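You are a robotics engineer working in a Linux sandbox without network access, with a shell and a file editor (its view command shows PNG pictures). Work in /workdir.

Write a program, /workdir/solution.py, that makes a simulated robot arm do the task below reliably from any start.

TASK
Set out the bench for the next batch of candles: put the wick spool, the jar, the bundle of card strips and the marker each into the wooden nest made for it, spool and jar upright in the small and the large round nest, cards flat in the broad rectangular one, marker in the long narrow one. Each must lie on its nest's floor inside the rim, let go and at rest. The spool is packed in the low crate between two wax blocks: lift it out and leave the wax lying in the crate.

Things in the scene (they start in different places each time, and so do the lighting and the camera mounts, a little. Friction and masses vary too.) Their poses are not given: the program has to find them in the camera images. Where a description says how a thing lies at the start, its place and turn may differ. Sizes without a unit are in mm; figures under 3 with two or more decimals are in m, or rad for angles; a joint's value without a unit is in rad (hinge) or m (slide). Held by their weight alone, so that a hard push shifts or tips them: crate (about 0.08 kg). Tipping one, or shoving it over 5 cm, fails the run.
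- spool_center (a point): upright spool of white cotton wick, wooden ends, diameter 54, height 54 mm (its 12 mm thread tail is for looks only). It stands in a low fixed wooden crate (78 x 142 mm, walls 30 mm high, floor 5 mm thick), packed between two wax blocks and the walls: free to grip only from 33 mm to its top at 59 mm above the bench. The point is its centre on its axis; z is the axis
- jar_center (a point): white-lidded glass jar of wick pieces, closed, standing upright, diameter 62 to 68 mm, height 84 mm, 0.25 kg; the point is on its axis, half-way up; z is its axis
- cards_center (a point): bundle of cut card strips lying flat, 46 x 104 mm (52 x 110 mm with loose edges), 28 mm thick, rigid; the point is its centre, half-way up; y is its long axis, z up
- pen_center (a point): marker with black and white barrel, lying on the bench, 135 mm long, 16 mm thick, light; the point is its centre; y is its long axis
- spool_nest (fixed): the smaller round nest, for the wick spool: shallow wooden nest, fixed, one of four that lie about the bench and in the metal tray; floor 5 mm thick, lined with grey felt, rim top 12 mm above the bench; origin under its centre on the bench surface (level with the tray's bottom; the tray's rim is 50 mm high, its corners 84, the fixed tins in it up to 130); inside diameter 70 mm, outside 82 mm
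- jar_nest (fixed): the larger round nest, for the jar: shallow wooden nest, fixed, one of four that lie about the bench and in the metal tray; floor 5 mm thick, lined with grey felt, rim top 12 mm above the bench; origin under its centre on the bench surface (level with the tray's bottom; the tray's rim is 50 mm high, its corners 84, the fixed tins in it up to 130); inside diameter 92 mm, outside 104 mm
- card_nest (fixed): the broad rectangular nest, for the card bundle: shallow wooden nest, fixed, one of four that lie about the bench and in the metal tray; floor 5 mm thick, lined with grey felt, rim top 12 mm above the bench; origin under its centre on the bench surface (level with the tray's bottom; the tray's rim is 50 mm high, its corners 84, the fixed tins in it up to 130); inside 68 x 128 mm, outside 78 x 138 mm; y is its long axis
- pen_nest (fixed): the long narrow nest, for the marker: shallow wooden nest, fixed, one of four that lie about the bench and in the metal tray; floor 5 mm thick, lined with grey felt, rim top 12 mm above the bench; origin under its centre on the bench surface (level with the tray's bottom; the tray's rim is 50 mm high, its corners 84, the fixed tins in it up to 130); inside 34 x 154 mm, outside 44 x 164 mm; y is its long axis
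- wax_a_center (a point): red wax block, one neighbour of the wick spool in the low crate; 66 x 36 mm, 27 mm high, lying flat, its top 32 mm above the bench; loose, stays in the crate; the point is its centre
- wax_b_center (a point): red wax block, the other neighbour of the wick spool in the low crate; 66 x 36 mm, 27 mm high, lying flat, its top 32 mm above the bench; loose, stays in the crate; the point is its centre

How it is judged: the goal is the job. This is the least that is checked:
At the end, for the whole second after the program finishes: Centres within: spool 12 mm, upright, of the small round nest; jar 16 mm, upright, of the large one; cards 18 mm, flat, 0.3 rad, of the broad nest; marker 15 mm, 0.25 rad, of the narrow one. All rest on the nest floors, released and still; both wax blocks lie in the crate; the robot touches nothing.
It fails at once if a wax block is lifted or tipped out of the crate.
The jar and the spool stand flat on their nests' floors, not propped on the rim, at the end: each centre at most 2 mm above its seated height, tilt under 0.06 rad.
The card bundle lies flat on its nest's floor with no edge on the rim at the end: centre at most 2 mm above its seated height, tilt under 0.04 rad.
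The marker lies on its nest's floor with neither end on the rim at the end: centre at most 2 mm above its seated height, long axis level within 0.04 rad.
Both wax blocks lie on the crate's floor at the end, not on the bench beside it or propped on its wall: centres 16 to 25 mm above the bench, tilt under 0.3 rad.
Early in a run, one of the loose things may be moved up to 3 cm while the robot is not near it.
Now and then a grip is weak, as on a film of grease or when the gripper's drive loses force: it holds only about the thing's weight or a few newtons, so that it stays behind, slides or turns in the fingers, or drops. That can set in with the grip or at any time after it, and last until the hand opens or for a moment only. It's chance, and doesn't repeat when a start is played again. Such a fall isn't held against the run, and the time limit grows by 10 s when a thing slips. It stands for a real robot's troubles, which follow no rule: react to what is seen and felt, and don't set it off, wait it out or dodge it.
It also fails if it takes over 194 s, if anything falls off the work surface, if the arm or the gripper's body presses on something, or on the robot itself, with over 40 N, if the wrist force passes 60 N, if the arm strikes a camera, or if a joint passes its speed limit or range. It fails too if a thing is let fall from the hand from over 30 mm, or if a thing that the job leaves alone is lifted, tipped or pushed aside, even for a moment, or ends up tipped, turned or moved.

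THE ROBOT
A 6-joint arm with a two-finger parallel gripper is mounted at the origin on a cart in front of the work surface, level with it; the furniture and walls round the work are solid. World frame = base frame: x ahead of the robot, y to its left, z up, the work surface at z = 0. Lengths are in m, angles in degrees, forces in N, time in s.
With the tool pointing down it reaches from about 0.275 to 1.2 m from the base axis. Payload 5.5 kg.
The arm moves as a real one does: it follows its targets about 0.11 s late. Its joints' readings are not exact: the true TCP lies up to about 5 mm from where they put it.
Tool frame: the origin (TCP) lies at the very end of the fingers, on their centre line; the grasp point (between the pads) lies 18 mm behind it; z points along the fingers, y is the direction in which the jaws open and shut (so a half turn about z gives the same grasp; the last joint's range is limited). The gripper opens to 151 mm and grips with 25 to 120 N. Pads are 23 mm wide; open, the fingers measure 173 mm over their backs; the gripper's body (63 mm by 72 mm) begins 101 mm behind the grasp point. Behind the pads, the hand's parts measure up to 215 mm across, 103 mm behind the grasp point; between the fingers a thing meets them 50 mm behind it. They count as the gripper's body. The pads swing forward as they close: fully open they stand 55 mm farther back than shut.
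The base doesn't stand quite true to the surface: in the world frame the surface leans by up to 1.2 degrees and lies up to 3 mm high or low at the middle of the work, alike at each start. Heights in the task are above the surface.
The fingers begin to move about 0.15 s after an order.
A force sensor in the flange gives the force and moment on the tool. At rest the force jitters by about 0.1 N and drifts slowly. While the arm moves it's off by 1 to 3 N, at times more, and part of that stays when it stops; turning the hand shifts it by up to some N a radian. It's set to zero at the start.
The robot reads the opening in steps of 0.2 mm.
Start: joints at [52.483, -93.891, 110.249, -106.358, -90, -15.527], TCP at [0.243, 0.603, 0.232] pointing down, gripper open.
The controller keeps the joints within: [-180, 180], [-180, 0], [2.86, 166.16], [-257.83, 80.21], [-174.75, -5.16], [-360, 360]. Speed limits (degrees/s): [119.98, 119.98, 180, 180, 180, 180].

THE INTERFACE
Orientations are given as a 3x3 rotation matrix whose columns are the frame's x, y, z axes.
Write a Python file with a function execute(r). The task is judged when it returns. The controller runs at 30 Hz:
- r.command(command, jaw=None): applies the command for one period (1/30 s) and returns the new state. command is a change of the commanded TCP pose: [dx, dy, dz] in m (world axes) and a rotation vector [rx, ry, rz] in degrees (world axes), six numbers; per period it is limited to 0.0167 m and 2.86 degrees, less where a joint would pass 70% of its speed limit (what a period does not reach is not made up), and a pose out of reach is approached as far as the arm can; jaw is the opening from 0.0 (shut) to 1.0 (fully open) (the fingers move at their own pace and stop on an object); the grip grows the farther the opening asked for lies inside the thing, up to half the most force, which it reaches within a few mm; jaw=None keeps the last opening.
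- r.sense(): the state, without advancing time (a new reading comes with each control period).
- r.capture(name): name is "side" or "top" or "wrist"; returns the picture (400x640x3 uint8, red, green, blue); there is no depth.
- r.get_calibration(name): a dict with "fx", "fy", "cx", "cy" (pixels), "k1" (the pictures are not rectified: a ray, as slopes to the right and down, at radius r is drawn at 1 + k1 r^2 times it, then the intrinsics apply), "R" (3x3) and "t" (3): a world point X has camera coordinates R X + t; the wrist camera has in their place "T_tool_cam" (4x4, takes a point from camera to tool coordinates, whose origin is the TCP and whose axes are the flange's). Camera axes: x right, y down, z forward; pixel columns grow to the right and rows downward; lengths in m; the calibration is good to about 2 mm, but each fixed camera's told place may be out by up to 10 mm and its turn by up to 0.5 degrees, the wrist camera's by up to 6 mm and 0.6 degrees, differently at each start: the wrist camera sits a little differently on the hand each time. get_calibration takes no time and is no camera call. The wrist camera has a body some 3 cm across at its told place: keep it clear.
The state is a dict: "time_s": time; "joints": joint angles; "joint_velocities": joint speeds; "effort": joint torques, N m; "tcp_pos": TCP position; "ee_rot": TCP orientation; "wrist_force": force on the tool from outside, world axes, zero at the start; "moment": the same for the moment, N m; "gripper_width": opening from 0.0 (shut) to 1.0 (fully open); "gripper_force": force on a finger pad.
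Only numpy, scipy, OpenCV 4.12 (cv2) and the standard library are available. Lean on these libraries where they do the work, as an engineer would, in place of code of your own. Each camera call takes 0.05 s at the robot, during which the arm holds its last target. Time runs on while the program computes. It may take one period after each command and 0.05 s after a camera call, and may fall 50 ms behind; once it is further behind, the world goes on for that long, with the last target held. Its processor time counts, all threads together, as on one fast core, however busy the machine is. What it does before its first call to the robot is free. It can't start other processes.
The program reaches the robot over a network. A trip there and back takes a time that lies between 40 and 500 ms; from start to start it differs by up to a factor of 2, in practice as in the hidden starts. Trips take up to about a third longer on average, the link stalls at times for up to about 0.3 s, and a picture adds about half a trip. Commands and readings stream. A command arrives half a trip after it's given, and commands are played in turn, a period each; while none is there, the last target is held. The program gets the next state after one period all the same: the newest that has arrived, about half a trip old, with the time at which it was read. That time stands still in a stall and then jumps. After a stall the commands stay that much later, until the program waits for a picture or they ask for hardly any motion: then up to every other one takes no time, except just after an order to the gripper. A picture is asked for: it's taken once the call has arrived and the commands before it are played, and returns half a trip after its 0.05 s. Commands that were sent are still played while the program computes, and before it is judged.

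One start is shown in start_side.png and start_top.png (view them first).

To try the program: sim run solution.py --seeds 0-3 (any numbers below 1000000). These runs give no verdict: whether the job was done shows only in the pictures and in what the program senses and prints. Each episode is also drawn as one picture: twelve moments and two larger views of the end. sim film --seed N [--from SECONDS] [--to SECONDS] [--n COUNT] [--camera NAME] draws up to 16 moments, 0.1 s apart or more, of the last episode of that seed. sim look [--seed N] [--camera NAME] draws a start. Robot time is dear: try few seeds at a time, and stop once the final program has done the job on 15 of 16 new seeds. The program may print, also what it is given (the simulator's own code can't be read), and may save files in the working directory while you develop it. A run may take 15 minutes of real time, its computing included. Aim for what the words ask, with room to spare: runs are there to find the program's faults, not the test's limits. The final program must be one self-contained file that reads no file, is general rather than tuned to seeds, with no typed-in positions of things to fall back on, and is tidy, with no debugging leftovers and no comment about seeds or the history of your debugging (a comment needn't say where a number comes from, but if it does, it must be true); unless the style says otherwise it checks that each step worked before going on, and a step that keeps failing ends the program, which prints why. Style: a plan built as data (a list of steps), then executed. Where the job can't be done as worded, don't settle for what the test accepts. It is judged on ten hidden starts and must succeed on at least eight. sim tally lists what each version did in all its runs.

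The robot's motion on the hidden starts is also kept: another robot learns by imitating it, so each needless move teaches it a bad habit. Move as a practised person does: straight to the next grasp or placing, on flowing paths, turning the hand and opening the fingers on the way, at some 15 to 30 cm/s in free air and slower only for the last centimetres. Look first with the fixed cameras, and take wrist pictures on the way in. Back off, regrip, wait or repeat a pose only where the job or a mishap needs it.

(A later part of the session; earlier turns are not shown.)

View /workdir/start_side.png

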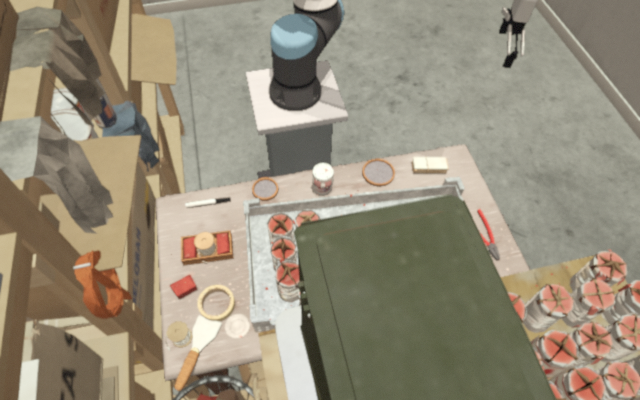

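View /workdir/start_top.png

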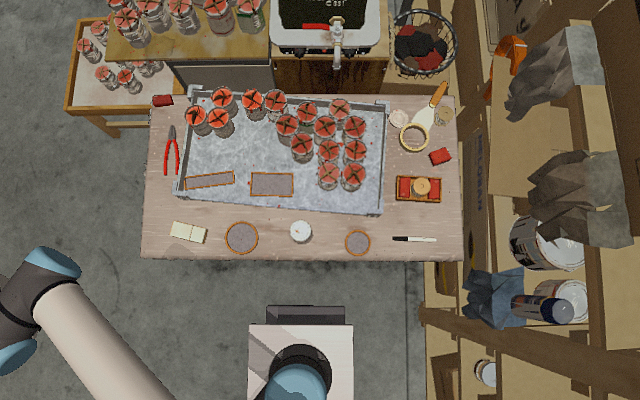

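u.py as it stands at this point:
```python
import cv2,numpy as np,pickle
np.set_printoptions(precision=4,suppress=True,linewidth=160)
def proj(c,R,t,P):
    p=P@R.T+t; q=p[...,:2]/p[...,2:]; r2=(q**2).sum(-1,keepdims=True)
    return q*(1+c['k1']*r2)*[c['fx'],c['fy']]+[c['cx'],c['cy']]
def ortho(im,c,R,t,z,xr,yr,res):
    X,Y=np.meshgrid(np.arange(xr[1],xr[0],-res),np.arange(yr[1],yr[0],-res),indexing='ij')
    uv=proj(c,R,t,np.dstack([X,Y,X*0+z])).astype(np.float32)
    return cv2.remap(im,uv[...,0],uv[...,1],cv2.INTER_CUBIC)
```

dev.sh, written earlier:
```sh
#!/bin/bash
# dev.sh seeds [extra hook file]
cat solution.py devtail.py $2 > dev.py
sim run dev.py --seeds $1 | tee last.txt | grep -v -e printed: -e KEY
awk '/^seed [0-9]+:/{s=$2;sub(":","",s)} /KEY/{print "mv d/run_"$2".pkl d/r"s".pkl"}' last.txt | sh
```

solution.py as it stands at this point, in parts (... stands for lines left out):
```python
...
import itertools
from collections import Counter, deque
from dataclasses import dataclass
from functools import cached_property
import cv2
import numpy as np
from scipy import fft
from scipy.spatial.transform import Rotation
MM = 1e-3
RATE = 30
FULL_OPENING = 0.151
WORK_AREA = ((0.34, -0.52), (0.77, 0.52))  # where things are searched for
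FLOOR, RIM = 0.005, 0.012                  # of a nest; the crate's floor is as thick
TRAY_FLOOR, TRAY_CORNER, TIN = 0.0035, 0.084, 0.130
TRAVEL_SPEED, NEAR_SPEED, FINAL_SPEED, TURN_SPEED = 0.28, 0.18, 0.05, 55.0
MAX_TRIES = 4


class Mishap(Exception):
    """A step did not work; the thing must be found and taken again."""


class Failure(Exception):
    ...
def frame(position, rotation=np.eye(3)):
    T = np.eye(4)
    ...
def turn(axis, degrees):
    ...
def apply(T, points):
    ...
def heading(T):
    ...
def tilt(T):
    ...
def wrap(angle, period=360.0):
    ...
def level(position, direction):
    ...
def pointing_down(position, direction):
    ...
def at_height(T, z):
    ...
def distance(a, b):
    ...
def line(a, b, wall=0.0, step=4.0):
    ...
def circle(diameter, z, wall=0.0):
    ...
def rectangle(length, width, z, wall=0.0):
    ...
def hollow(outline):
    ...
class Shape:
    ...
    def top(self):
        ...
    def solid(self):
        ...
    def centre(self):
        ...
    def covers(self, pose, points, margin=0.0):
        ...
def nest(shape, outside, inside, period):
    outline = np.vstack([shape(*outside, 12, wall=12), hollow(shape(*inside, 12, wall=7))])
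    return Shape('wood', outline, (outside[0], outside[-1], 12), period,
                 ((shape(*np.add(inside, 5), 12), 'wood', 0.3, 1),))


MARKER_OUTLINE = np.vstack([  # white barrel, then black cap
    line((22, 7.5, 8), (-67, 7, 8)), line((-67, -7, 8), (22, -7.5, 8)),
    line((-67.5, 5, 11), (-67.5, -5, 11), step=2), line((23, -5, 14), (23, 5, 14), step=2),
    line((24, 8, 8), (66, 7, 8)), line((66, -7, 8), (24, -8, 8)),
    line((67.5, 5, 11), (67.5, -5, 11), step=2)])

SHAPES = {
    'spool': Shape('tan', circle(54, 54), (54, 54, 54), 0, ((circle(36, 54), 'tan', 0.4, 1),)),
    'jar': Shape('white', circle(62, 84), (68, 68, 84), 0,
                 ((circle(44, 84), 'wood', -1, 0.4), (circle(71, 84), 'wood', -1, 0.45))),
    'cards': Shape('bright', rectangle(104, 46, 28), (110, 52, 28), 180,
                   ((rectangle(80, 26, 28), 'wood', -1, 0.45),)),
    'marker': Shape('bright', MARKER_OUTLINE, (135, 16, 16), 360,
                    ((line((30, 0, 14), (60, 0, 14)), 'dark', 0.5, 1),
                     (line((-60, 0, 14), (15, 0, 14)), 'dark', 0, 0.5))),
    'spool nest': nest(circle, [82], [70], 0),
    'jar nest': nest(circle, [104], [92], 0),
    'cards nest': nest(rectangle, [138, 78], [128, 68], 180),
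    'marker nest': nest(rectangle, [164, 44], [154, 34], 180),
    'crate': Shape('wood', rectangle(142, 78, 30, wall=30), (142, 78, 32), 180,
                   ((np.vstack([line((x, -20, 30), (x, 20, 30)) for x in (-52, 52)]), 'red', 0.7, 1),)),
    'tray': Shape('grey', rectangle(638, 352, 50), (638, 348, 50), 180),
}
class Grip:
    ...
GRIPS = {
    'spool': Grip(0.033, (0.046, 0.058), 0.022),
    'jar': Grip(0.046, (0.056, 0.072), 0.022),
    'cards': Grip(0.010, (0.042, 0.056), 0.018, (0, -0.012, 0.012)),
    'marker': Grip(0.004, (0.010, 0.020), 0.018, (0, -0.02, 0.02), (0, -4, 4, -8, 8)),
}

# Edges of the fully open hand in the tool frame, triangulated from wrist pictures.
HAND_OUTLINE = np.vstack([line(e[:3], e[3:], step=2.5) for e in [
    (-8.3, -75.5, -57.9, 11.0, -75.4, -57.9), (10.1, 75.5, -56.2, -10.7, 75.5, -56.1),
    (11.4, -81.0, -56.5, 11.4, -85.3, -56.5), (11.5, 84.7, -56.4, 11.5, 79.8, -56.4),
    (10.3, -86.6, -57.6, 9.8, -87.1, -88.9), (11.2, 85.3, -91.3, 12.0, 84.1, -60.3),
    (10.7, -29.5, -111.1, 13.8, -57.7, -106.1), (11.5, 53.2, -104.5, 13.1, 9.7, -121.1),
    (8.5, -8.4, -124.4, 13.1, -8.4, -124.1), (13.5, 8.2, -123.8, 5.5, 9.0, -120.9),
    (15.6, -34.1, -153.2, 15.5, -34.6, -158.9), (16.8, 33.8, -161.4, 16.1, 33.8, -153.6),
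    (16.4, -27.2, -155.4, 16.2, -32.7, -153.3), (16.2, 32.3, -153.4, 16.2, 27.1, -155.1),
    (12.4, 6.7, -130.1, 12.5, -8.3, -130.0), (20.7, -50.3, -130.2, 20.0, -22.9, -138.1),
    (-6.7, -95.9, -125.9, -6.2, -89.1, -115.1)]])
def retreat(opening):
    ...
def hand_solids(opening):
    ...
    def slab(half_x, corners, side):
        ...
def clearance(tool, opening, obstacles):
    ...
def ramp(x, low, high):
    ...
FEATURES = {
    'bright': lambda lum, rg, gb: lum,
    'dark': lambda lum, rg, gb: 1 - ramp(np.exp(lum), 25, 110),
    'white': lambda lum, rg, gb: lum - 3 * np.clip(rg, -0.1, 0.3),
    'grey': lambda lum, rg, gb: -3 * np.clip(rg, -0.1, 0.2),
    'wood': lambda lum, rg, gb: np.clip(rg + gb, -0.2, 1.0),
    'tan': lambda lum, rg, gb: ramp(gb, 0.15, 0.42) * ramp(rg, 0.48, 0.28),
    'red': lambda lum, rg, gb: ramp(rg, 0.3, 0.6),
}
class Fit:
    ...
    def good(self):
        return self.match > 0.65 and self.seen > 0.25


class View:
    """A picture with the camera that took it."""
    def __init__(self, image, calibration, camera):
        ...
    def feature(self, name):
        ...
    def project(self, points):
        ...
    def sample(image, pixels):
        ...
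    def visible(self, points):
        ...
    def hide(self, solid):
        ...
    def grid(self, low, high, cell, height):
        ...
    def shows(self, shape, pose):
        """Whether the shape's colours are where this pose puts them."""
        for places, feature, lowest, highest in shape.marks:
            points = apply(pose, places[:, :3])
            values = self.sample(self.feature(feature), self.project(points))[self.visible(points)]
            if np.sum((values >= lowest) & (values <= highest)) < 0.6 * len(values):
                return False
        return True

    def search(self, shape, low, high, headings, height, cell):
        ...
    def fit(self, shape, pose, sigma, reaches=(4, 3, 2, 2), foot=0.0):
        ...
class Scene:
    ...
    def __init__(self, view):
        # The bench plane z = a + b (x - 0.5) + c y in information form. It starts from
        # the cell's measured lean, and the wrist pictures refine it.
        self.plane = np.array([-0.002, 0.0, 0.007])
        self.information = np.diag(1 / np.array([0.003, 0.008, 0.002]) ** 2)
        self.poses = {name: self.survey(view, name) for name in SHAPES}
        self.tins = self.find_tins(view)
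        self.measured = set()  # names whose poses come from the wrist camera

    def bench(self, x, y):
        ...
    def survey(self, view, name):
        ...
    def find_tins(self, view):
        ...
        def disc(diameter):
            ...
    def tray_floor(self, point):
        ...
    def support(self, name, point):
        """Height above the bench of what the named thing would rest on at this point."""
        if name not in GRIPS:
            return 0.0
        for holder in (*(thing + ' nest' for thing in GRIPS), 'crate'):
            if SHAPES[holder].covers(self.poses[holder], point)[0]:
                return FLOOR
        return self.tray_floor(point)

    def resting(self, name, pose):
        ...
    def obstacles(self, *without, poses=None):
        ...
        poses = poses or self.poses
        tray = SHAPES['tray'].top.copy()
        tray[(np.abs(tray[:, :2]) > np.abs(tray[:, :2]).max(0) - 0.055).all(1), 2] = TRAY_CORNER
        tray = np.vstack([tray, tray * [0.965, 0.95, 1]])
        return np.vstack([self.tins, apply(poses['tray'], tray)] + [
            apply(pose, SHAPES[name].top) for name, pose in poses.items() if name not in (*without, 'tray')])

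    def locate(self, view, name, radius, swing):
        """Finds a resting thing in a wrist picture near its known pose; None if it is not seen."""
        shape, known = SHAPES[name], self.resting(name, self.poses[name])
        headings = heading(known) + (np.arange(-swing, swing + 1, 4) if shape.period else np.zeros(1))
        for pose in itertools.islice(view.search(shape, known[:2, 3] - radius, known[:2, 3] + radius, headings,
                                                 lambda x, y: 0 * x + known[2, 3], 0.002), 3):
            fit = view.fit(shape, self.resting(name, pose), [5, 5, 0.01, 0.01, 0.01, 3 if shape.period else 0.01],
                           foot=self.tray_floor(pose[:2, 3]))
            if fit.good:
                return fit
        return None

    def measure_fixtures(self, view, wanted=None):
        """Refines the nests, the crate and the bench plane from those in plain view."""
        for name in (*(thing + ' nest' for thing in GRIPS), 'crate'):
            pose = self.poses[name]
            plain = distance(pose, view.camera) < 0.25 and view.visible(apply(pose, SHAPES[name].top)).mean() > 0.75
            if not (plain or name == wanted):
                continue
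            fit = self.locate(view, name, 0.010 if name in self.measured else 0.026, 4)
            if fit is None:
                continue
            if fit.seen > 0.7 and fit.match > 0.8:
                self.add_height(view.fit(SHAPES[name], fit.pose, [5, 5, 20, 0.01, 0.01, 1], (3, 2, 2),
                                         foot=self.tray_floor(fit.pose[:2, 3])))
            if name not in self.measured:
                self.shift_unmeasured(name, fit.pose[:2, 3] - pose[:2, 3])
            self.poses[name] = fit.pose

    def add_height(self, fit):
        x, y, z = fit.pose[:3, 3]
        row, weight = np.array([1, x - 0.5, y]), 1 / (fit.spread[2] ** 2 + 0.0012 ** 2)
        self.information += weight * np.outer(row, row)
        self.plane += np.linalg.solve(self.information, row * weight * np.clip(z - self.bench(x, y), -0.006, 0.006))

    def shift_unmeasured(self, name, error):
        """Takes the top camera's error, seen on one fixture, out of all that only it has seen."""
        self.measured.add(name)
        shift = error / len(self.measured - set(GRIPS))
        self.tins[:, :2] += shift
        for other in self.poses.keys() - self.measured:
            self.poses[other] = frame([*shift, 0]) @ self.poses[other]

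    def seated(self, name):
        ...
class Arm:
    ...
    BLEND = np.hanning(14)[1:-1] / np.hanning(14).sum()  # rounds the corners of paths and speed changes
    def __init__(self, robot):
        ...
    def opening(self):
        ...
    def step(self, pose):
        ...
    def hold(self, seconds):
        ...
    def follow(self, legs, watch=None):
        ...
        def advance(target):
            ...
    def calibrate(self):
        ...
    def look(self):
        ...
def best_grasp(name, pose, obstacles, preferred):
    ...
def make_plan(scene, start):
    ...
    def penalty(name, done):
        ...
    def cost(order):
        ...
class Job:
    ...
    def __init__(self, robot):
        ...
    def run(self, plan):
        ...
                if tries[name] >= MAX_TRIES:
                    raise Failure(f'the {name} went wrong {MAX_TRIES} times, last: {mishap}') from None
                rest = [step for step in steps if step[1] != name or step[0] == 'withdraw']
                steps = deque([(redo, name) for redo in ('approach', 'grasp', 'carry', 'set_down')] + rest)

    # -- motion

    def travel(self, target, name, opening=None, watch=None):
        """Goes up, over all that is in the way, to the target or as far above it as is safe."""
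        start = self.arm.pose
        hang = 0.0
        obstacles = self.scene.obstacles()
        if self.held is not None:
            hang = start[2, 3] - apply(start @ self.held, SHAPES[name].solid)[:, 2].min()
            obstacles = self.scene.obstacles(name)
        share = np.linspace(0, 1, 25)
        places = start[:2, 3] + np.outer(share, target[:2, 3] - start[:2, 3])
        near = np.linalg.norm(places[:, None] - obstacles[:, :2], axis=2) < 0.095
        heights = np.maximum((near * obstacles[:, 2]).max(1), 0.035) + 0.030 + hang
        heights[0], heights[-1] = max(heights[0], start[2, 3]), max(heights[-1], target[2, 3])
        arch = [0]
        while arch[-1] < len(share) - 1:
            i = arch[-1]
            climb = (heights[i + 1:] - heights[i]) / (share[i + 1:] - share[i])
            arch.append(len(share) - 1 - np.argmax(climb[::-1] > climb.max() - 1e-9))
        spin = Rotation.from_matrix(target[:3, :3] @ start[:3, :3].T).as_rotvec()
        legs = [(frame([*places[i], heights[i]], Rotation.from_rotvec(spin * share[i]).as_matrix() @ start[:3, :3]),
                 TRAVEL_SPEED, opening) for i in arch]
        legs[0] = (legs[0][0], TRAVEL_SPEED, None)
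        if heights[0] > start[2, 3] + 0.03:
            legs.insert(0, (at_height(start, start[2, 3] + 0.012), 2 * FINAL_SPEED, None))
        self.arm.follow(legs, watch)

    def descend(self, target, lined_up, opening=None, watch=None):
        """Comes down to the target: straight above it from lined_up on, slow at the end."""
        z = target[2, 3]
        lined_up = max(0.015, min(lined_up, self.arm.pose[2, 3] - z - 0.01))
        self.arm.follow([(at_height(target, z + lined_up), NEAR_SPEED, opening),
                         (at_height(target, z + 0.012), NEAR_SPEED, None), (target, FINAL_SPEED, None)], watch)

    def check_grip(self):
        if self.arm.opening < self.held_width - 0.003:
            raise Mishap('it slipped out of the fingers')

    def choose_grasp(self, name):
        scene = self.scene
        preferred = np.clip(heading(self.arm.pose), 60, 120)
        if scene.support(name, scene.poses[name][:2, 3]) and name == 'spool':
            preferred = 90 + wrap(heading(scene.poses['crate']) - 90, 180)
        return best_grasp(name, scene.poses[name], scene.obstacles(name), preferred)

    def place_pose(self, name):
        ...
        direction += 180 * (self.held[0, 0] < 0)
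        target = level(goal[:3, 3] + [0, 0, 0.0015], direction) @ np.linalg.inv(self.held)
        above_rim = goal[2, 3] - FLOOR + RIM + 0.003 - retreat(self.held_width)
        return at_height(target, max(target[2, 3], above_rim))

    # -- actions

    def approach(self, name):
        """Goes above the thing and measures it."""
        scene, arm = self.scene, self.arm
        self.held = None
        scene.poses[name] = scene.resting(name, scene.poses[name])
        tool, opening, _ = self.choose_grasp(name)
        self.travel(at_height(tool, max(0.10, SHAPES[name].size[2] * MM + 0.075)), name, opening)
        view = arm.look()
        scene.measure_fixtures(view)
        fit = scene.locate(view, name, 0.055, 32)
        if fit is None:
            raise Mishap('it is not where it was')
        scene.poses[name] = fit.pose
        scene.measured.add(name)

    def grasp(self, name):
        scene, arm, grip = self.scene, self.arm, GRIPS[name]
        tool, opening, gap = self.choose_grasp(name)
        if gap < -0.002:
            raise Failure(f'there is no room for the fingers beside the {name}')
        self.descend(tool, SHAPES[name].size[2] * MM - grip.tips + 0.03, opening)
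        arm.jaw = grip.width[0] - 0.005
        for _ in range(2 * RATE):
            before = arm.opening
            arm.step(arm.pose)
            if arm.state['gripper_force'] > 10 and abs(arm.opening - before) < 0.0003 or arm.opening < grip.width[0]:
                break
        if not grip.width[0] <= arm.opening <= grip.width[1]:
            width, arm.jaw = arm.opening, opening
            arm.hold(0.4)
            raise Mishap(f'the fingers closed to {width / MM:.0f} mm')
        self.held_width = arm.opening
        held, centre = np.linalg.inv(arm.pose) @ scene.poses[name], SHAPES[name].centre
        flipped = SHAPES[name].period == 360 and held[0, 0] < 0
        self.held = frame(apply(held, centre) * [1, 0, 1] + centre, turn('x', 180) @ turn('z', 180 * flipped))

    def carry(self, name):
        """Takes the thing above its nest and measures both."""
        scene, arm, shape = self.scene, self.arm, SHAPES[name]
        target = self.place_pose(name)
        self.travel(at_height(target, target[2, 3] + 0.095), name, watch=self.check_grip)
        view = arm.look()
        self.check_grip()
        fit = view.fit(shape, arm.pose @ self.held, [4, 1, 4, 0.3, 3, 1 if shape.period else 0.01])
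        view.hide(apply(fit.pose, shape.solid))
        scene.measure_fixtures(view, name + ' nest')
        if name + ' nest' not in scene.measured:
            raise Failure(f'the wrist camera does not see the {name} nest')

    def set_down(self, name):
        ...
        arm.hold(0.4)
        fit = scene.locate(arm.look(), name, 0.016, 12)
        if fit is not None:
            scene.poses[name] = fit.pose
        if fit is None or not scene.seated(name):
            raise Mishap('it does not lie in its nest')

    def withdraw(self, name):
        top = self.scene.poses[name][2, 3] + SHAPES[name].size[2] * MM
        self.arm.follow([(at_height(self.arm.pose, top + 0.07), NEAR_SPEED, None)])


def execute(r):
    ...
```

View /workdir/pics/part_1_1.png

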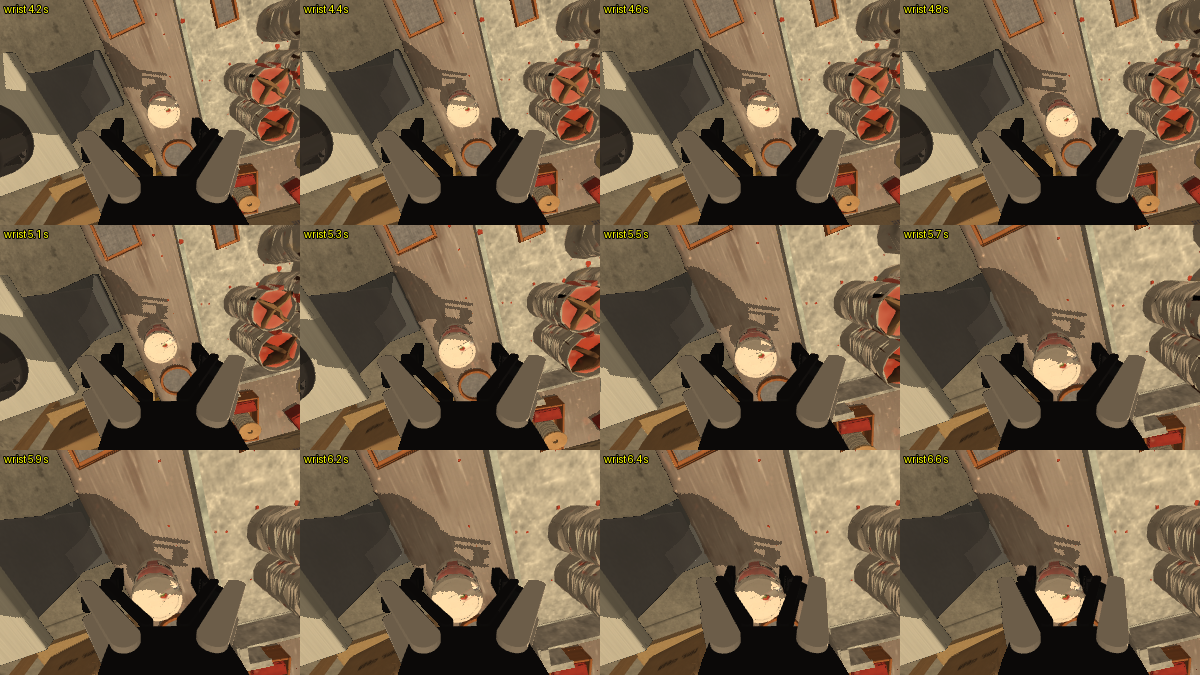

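```bash
cd /workdir; python3 - <<'E'
from u import *
from solution import *
for i in range(12):
    cal,ims,s=pickle.load(open(f'd/s{i}.pkl','rb'));c=cal['top']
    v=View(ims['top'],c,np.linalg.inv(frame(c['t'],c['R'])));w=View(ims['wrist'],cal['wrist'],np.eye(4));sc=Scene(v)
    def at(n,o): 
        px=v.project(apply(sc.poses[n],o[:,:3]));return np.array([np.median(v.sample(ch,px)) for ch in v.channels]).round(2)
    print(i,'top',np.array([np.median(ch[::4,::4]) for ch in v.channels]).round(2),'lid',at('jar',circle(40,84)),'cards',at('cards',rectangle(80,26,28)),'spool',at('spool',circle(36,54)),'wrist',np.array([np.median(ch[::4,::4]) for ch in w.channels]).round(2),'bench',np.array([np.median(ch[165:190,520:600]) for ch in w.channels]).round(2))
E
cat > hook1.py <<'E'
def HOOK(job,n,name,R):
    arm=job.arm
    if n=='set_down':
        w0=job.held_width
        job.descend(frame([0,0,.002])@job.place_pose(name),0.05)
        for d in (-3,-2,-1.5,-1,-.5,0,.5):
            arm.jaw=w0+d*MM; arm.hold(.6); print(name,'d',d,'asked %.1f w %.1f F %.1f'%(arm.jaw*1e3,arm.opening*1e3,arm.state['gripper_force']))
            if arm.state['gripper_force']<22: break
        out=[]
        for i in range(110):
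            arm.step(frame([0,0,-.0025/30])@arm.pose)
            if i%5==0: out.append('%.0f'%arm.state['wrist_force'][2])
            if arm.state['wrist_force'][2]>30: break
        print(' '.join(out),'w %.1f F %.1f'%(arm.opening*1e3,arm.state['gripper_force']))
        arm.jaw=w0+.014; arm.hold(.5); job.held=None; job.scene.poses[name]=job.scene.resting(name,job.scene.poses[name+' nest'])
        if name=='cards': raise Failure('enough')
Job.set_down=lambda self,name:None
E
./dev.sh 5 hook1.py
```

```text
0 top [4.64 0.1  0.14] lid [5.33 0.05 0.09] cards [5.23 0.07 0.12] spool [4.92 0.21 0.42] wrist [4.91 0.07 0.13] bench [5.2  0.09 0.12]
1 top [4.62 0.1  0.19] lid [5.29 0.02 0.13] cards [5.22 0.08 0.17] spool [4.91 0.23 0.49] wrist [5.   0.09 0.19] bench [5.34 0.11 0.18]
2 top [4.66 0.09 0.15] lid [5.31 0.04 0.1 ] cards [5.27 0.07 0.13] spool [4.94 0.22 0.45] wrist [4.95 0.07 0.15] bench [5.26 0.11 0.14]
3 top [4.63 0.1  0.12] lid [5.33 0.05 0.07] cards [5.24 0.07 0.1 ] spool [4.96 0.21 0.4 ] wrist [5.03 0.08 0.15] bench [5.38 0.07 0.14]
4 top [4.7  0.07 0.09] lid [ 5.36 -0.03 -0.02] cards [ 5.33 -0.03  0.07] spool [5.03 0.2  0.43] wrist [4.99 0.   0.03] bench [5.45 0.06 0.12]
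5 top [4.65 0.08 0.12] lid [ 5.34 -0.03 -0.01] cards [ 5.3  -0.03  0.1 ] spool [5.06 0.17 0.45] wrist [ 5.01 -0.02  0.1 ] bench [5.46 0.06 0.14]
6 top [4.56 0.07 0.06] lid [ 5.23 -0.01 -0.04] cards [ 5.2  -0.01  0.05] spool [4.96 0.21 0.39] wrist [4.94 0.01 0.04] bench [5.4  0.06 0.12]
7 top [4.55 0.07 0.12] lid [ 5.26 -0.02  0.02] cards [5.21 0.01 0.12] spool [4.92 0.21 0.43] wrist [4.96 0.01 0.12] bench [5.39 0.07 0.13]
8 top [4.68 0.08 0.13] lid [ 5.35 -0.04 -0.02] cards [ 5.31 -0.04  0.12] spool [5.07 0.17 0.46] wrist [ 5.03 -0.01  0.1 ] bench [5.46 0.06 0.14]
9 top [4.65 0.06 0.11] lid [ 5.33 -0.02  0.02] cards [ 5.29 -0.01  0.12] spool [5.02 0.21 0.43] wrist [4.96 0.01 0.11] bench [5.38 0.07 0.14]
10 top [4.69 0.12 0.15] lid [5.33 0.06 0.1 ] cards [5.24 0.08 0.14] spool [4.96 0.22 0.41] wrist [4.94 0.1  0.19] bench [5.25 0.12 0.18]
11 top [4.63 0.09 0.13] lid [5.29 0.05 0.09] cards [5.22 0.07 0.12] spool [4.91 0.22 0.42] wrist [5.01 0.09 0.14] bench [5.3  0.12 0.13]
seed 5: ran (17.31 s, 0.5 s of it while the program computed)
  peaks (forces smoothed over 0.04 s; joint_speed as a share of its limit): {'wrist_N': 43.24, 'joint_speed': 0.33}
    cards d -3 asked 40.8 w 43.8 F 61.7
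    cards d -2 asked 41.8 w 43.8 F 61.7
    cards d -1.5 asked 42.3 w 43.8 F 61.7
    cards d -1 asked 42.8 w 43.8 F 61.7
    cards d -0.5 asked 43.3 w 43.8 F 61.7
    cards d 0 asked 43.8 w 44.0 F 52.2
    cards d 0.5 asked 44.3 w 44.5 F 40.9
    -0 -0 -0 -0 -1 -0 -0 -0 -1 0 9 17 24 31 w 44.7 F 43.8
    Stopped: enough.
seed 5 drawn, picture: /workdir/pics/film_30_5.png
1 run
```

```bash
cd /workdir; cat > ed.py <<'E'
s=open('solution.py').read()
def rep(a,b):
    global s
    assert s.count(a)==1,(a,s.count(a)); s=s.replace(a,b)
def between(a,b,new):
    global s
    i=s.index(a);j=s.index(b,i);s=s[:i]+new+s[j:]
def save(): open('solution.py','w').write(s)
E
python3 - <<'E'
exec(open('ed.py').read())
rep("< 0.6 * len(values)","< 0.4 * len(values)")
rep("((circle(44, 84), 'wood', -1, 0.4), (circle(71, 84), 'wood', -1, 0.45))","((circle(44, 84), 'wood', -1, 0.5), (circle(71, 84), 'wood', -1, 0.5))")
rep("'wood', -1, 0.45),)),","'wood', -1, 0.5),)),")
rep("""        self.poses = {name: self.survey(view, name) for name in SHAPES}
        self.tins = self.find_tins(view)
""","""        self.poses = {name: self.survey(view, name) for name in ('tray', *NESTS)}
        self.tins = self.find_tins(view)
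        for name in NESTS:
            view.hide(apply(self.poses[name], SHAPES[name].solid))
        self.poses.update({name: self.survey(view, name) for name in ('crate', *GRIPS)})
""")
rep("# Edges of the fully open hand","NESTS = [name + ' nest' for name in GRIPS]\n\n# Edges of the fully open hand")
rep("for holder in (*(thing + ' nest' for thing in GRIPS), 'crate'):","for holder in (*NESTS, 'crate'):")
between("    def locate(","    def add_height",'''    def locate(self, view, name, radius, swing):
        """Finds a resting thing in a wrist picture near its known pose; None if it is not seen."""
        shape, known = SHAPES[name], self.resting(name, self.poses[name])
        headings = heading(known) + (np.arange(-swing, swing + 1, 4) if shape.period else np.zeros(1))
        found = view.search(shape, known[:2, 3] - radius, known[:2, 3] + radius, headings,
                            lambda x, y: 0 * x + known[2, 3], 0.002)
        for pose in itertools.islice(found, 3):
            spin, foot = 3 if shape.period else 0.01, self.tray_floor(pose[:2, 3])
            fit = view.fit(shape, self.resting(name, pose), [5, 5, 2, 0.01, 0.01, spin], foot=foot)
            if fit.good:
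                fit.pose = view.fit(shape, self.resting(name, fit.pose), [5, 5, 0.01, 0.01, 0.01, spin],
                                    (4, 4), foot).pose
                return fit
        return None

    def measure_fixtures(self, view, wanted=None):
        """Refines the nests, the crate and the bench plane from those in plain view."""
        for name in (*NESTS, 'crate'):
            pose = self.poses[name]
            plain = distance(pose, view.camera) < 0.25 and view.visible(apply(pose, SHAPES[name].top)).mean() > 0.75
            if not (plain or name == wanted):
                continue
            fit = self.locate(view, name, 0.045 if name == 'crate' else 0.026, 8)
            if fit is None:
                continue
            if fit.seen > 0.7 and fit.match > 0.8:
                self.add_height(view.fit(SHAPES[name], fit.pose, [5, 5, 20, 0.01, 0.01, 1], (3, 2, 2),
                                         self.tray_floor(fit.pose[:2, 3])))
            first = name not in self.measured
            self.measured.add(name)
            self.poses[name] = fit.pose
            if first and name in NESTS:
                self.shift_unmeasured(fit.pose[:2, 3] - pose[:2, 3])

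''')
between("    def shift_unmeasured","        self.tins[:, :2]",'''    def shift_unmeasured(self, error):
        """Takes the top camera's error, seen on one more nest, out of all that only it has seen."""
        shift = error / len(self.measured.intersection(NESTS))
''')
between("    def travel(","    def check_grip",'''    def safe_heights(self, places, directions, name, opening):
        """Lowest TCP heights at which the hand and what it holds pass over everything."""
        tool, tips = self.arm.pose, retreat(opening)
        obstacles, low, half = self.scene.obstacles(), -tips, (0.012, opening / 2 + 0.011)
        if self.held is not None:
            obstacles = self.scene.obstacles(name)
            low = tool[2, 3] - apply(tool @ self.held, SHAPES[name].solid)[:, 2].min()
            half = np.maximum(half, np.abs(apply(self.held, SHAPES[name].solid)[:, :2]).max(0))
        offsets = (obstacles[:, :2] @ [1, 1j] - (places @ [1, 1j])[:, None]) / np.exp(1j * np.radians(directions))[:, None]
        x, y = np.abs(offsets.real) - SIDE_MARGIN, np.abs(offsets.imag) - SIDE_MARGIN
        under_tips = ((x < half[0]) & (y < half[1])) * obstacles[:, 2]
        under_links = ((x < 0.036) & (y < opening / 2 + 0.034)) * obstacles[:, 2]
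        return np.maximum(np.maximum(under_tips.max(1), 0.035) + low, under_links.max(1) - 0.035 - tips) + TOP_MARGIN

    def route(self, target, bulge, name, opening):
        """Points of an arch from here to above the target, bent sideways by the bulge."""
        start, share = self.arm.pose, np.linspace(0, 1, 21)
        way = target[:2, 3] - start[:2, 3]
        places = start[:2, 3] + np.outer(share, way) + np.outer(4 * share * (1 - share), [-way[1], way[0]]) * bulge
        directions = heading(start) + share * wrap(heading(target) - heading(start))
        heights = self.safe_heights(places, directions, name, opening)
        heights[0], heights[-1] = max(heights[0], start[2, 3]), max(heights[-1], target[2, 3])
        corners = [0]
        while corners[-1] < len(share) - 1:
            i = corners[-1]
            corners.append(i + 1 + np.argmax((heights[i + 1:] - heights[i]) / (share[i + 1:] - share[i])))
        return np.c_[places, np.interp(share, share[corners], heights[corners])]

    def travel(self, target, name, opening=None, watch=None):
        """Goes up, over or round all that is in the way, and down to the target."""
        arm, start = self.arm, self.arm.pose

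        def effort(points):
            off_bench = max(0, min(0.40, *points[[0, -1], 0]) - points[:, 0].min())
            return np.linalg.norm(np.diff(points, axis=0), axis=1).sum() + 2 * points[:, 2].max() + 10 * off_bench

        points = min((self.route(target, bulge, name, opening or arm.opening)
                      for bulge in (0, -0.1, 0.1, -0.2, 0.2, -0.3, 0.3)), key=effort)
        spin = Rotation.from_matrix(target[:3, :3] @ start[:3, :3].T).as_rotvec()
        turns = Rotation.from_rotvec(np.outer(np.linspace(0, 1, len(points)), spin)).as_matrix()
        legs = [(frame(point, R @ start[:3, :3]), TRAVEL_SPEED, opening if i else None)
                for i, (point, R) in enumerate(zip(points, turns))]
        if points[0, 2] > start[2, 3] + 0.03:
            legs.insert(0, (at_height(start, start[2, 3] + 0.012), 2 * FINAL_SPEED, None))
        arm.follow(legs + [(target, TRAVEL_SPEED, None)], watch)

    def descend(self, target, lined_up, openings, watch=None):
        """Comes down to the target: straight above it from the height lined_up on, slow at the end."""
        z = target[2, 3]
        lined_up = max(z + 0.015, min(lined_up, self.arm.pose[2, 3] - 0.005))
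        self.arm.follow([(at_height(target, lined_up), NEAR_SPEED, openings[0]),
                         (at_height(target, z + 0.012), NEAR_SPEED, openings[1]), (target, FINAL_SPEED, None)], watch)

''')
rep("MAX_TRIES = 4","SIDE_MARGIN, TOP_MARGIN = 0.030, 0.030     # kept round the hand and its load on the way\nMAX_TRIES = 4")
between("    def check_grip","    def choose_grasp",'''    def check_grip(self):
        if self.arm.opening < self.held_width - 0.003:
            raise Mishap('it slipped out of the fingers')

''')
between("    def approach(","    def grasp(",'''    def approach(self, name):
        """Goes close above the thing and measures it."""
        scene, arm = self.scene, self.arm
        self.held = None
        scene.poses[name] = scene.resting(name, scene.poses[name])
        tool, opening, _ = self.choose_grasp(name)
        top = apply(scene.poses[name], SHAPES[name].top)[:, 2].max()
        tool, obstacles = at_height(tool, top + 0.025 - retreat(opening)), scene.obstacles(name)
        while clearance(frame([0, 0, -0.008]) @ tool, opening, obstacles) < 0.025:
            tool = frame([0, 0, 0.005]) @ tool
        self.travel(tool, name, opening)
        view = arm.look()
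        fit = scene.locate(view, name, 0.055, 32)
        if fit is None:
            raise Mishap('it is not where it was')
        scene.poses[name] = fit.pose
        scene.measured.add(name)
        view.hide(apply(fit.pose, SHAPES[name].solid))
        scene.measure_fixtures(view)
        scene.poses[name] = scene.resting(name, fit.pose)

''')
rep("self.descend(tool, SHAPES[name].size[2] * MM - grip.tips + 0.03, opening)","self.descend(tool, arm.pose[2, 3], (opening, None))")
between("    def carry(","    def withdraw",'''    def measure_held(self, view, name):
        """Finds how the thing sits in the fingers: it may have slid or turned."""
        shape, tool = SHAPES[name], self.arm.pose
        sigma = [6, 1, 8, 0.3, 8, 1 if shape.period else 0.01]
        fit = view.fit(shape, tool @ self.held, sigma, (6, 4, 3, 2))
        if fit.match < 0.75:
            starts = [tool @ frame([along, 0, down], turn('y', pitch)) @ self.held for along, down, pitch in
                      itertools.product((-0.02, -0.01, 0, 0.01, 0.02), (0, 0.012, 0.024), (-30, -15, 0, 15, 30))]
            rough = sorted((view.fit(shape, start, sigma, (10, 5)) for start in starts), key=Fit.rank)[:6]
            fit = min([fit] + [view.fit(shape, start.pose, sigma, (4, 3, 2)) for start in rough], key=Fit.rank)
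        if not fit.good:
            print(f'carry {name}: not seen in the fingers', fit.match)
            return
        still = view.fit(shape, tool @ self.held, [6, 0.01, 0.01, 0.01, 0.01, 0.01], (6, 4, 3))
        change = np.linalg.inv(still.pose) @ fit.pose
        if np.linalg.norm(change[:3, 3]) < 0.005 and tilt(change) < 4:
            fit = still
        else:
            print(f'carry {name}: moved', change[:3, 3] * 1e3, tilt(change))
        self.held = np.linalg.inv(tool) @ fit.pose

    def carry(self, name):
        """Takes the thing above its nest and measures both."""
        scene, arm = self.scene, self.arm
        target = self.place_pose(name)
        safe = self.safe_heights(target[None, :2, 3], np.array([heading(target)]), name, arm.opening)[0]
        self.travel(at_height(target, max(safe, target[2, 3] + 0.075)), name, watch=self.check_grip)
        view = arm.look()
        self.check_grip()
        self.measure_held(view, name)
        view.hide(apply(arm.pose @ self.held, SHAPES[name].solid))
        scene.measure_fixtures(view, name + ' nest')
        if name + ' nest' not in scene.measured:
            raise Failure(f'the wrist camera does not see the {name} nest')

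    def set_down(self, name):
        scene, arm = self.scene, self.arm
        target = self.place_pose(name)
        self.descend(target, target[2, 3] + 0.05, (None, None), self.check_grip)
        scene.poses[name] = arm.pose @ self.held
        self.held = None
        arm.jaw = self.held_width + 0.014
        arm.hold(0.3)
        fit = scene.locate(arm.look(), name, 0.016, 12)
        if fit is not None:
            scene.poses[name] = fit.pose
        if fit is None or not scene.seated(name):
            raise Mishap('it does not lie in its nest')

''')
rep("""        return self.match > 0.65 and self.seen > 0.25
""","""        return self.match > 0.65 and self.seen > 0.25

    def rank(self):
        return -self.match * min(self.seen, 0.4)
""")
save()
E
cat > hook2.py <<'E'
def AFTER(job,R):
    arm,sc=job.arm,job.scene; job.held=None
    first=R.ev[0][2]; out=[]
    for n in ('marker','cards','jar'):
        x,y=first[n][:2,3]; x=min(x,.43) if y>-.27 else x
        T=pointing_down([x,y,sc.bench(x,y)+.005],90)
        if clearance(T,0.0,sc.obstacles())<.012 or len(out)==2: continue
        job.travel(frame([0,0,.03])@T,n,0.0001); arm.follow([(T,.05,None)]); arm.hold(.6)
        f0=arm.state['wrist_force'][2]
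        for i in range(170):
            arm.step(frame([0,0,-.002/30])@arm.pose)
            if arm.state['wrist_force'][2]-f0>1.5: break
        p=arm.state['tcp_pos'].copy(); out.append(p); print('touch',p*1e3,'plane says %.1f'%(sc.bench(x,y)*1e3))
        arm.follow([(frame([0,0,.03])@T,.2,None)])
    R.ev.append(('touch',out))
E
./dev.sh 0-3 hook2.py
```

```text
seed 0: ran (59.13 s, 0.42 s of it while the program computed)
  peaks (forces smoothed over 0.04 s; joint_speed as a share of its limit): {'wrist_N': 25.92, 'joint_speed': 0.33}
    carry spool: it slipped out of the fingers
    grasp marker: the fingers closed to 10 mm
    grasp marker: the fingers closed to 10 mm
    grasp marker: the fingers closed to 10 mm
    grasp marker: the fingers closed to 10 mm
    Stopped: the marker went wrong 4 times, last: the fingers closed to 10 mm.
    touch [ 578.9 -374.9   -4.6] plane says -6.0
    touch [430.   -1.6  -2. ] plane says -4.7
seed 1: ran (33.79 s, 0.6 s of it while the program computed)
  peaks (forces smoothed over 0.04 s; joint_speed as a share of its limit): {'wrist_N': 35.1, 'joint_speed': 0.36}
    grasp marker: the fingers closed to 9 mm
    grasp marker: the fingers closed to 9 mm
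    grasp marker: the fingers closed to 9 mm
    grasp marker: the fingers closed to 10 mm
    Stopped: the marker went wrong 4 times, last: the fingers closed to 10 mm.
    touch [410.8 -55.8  -2.3] plane says -2.4
seed 2: stopped at 17.77 s: the force at the wrist passed 60 N (17.77 s, 0.54 s of it while the program computed)
  peaks (forces smoothed over 0.04 s; joint_speed as a share of its limit): {'wrist_N': 61.04, 'joint_speed': 0.36}
    set_down cards: it does not lie in its nest
seed 3: stopped at 9.98 s: the force at the wrist passed 60 N (9.98 s, 0.32 s of it while the program computed)
  peaks (forces smoothed over 0.04 s; joint_speed as a share of its limit): {'wrist_N': 60.37, 'joint_speed': 0.35}
    approach jar: it is not where it was
    approach jar: it is not where it was
    approach jar: it is not where it was
    approach jar: it is not where it was
    Stopped: the jar went wrong 4 times, last: it is not where it was.
seed 0 drawn, picture: /workdir/pics/film_34_0.png
seed 1 drawn, picture: /workdir/pics/film_34_1.png
seed 2 drawn, picture: /workdir/pics/film_34_2.png
seed 3 drawn, picture: /workdir/pics/film_34_3.png
4 run
```

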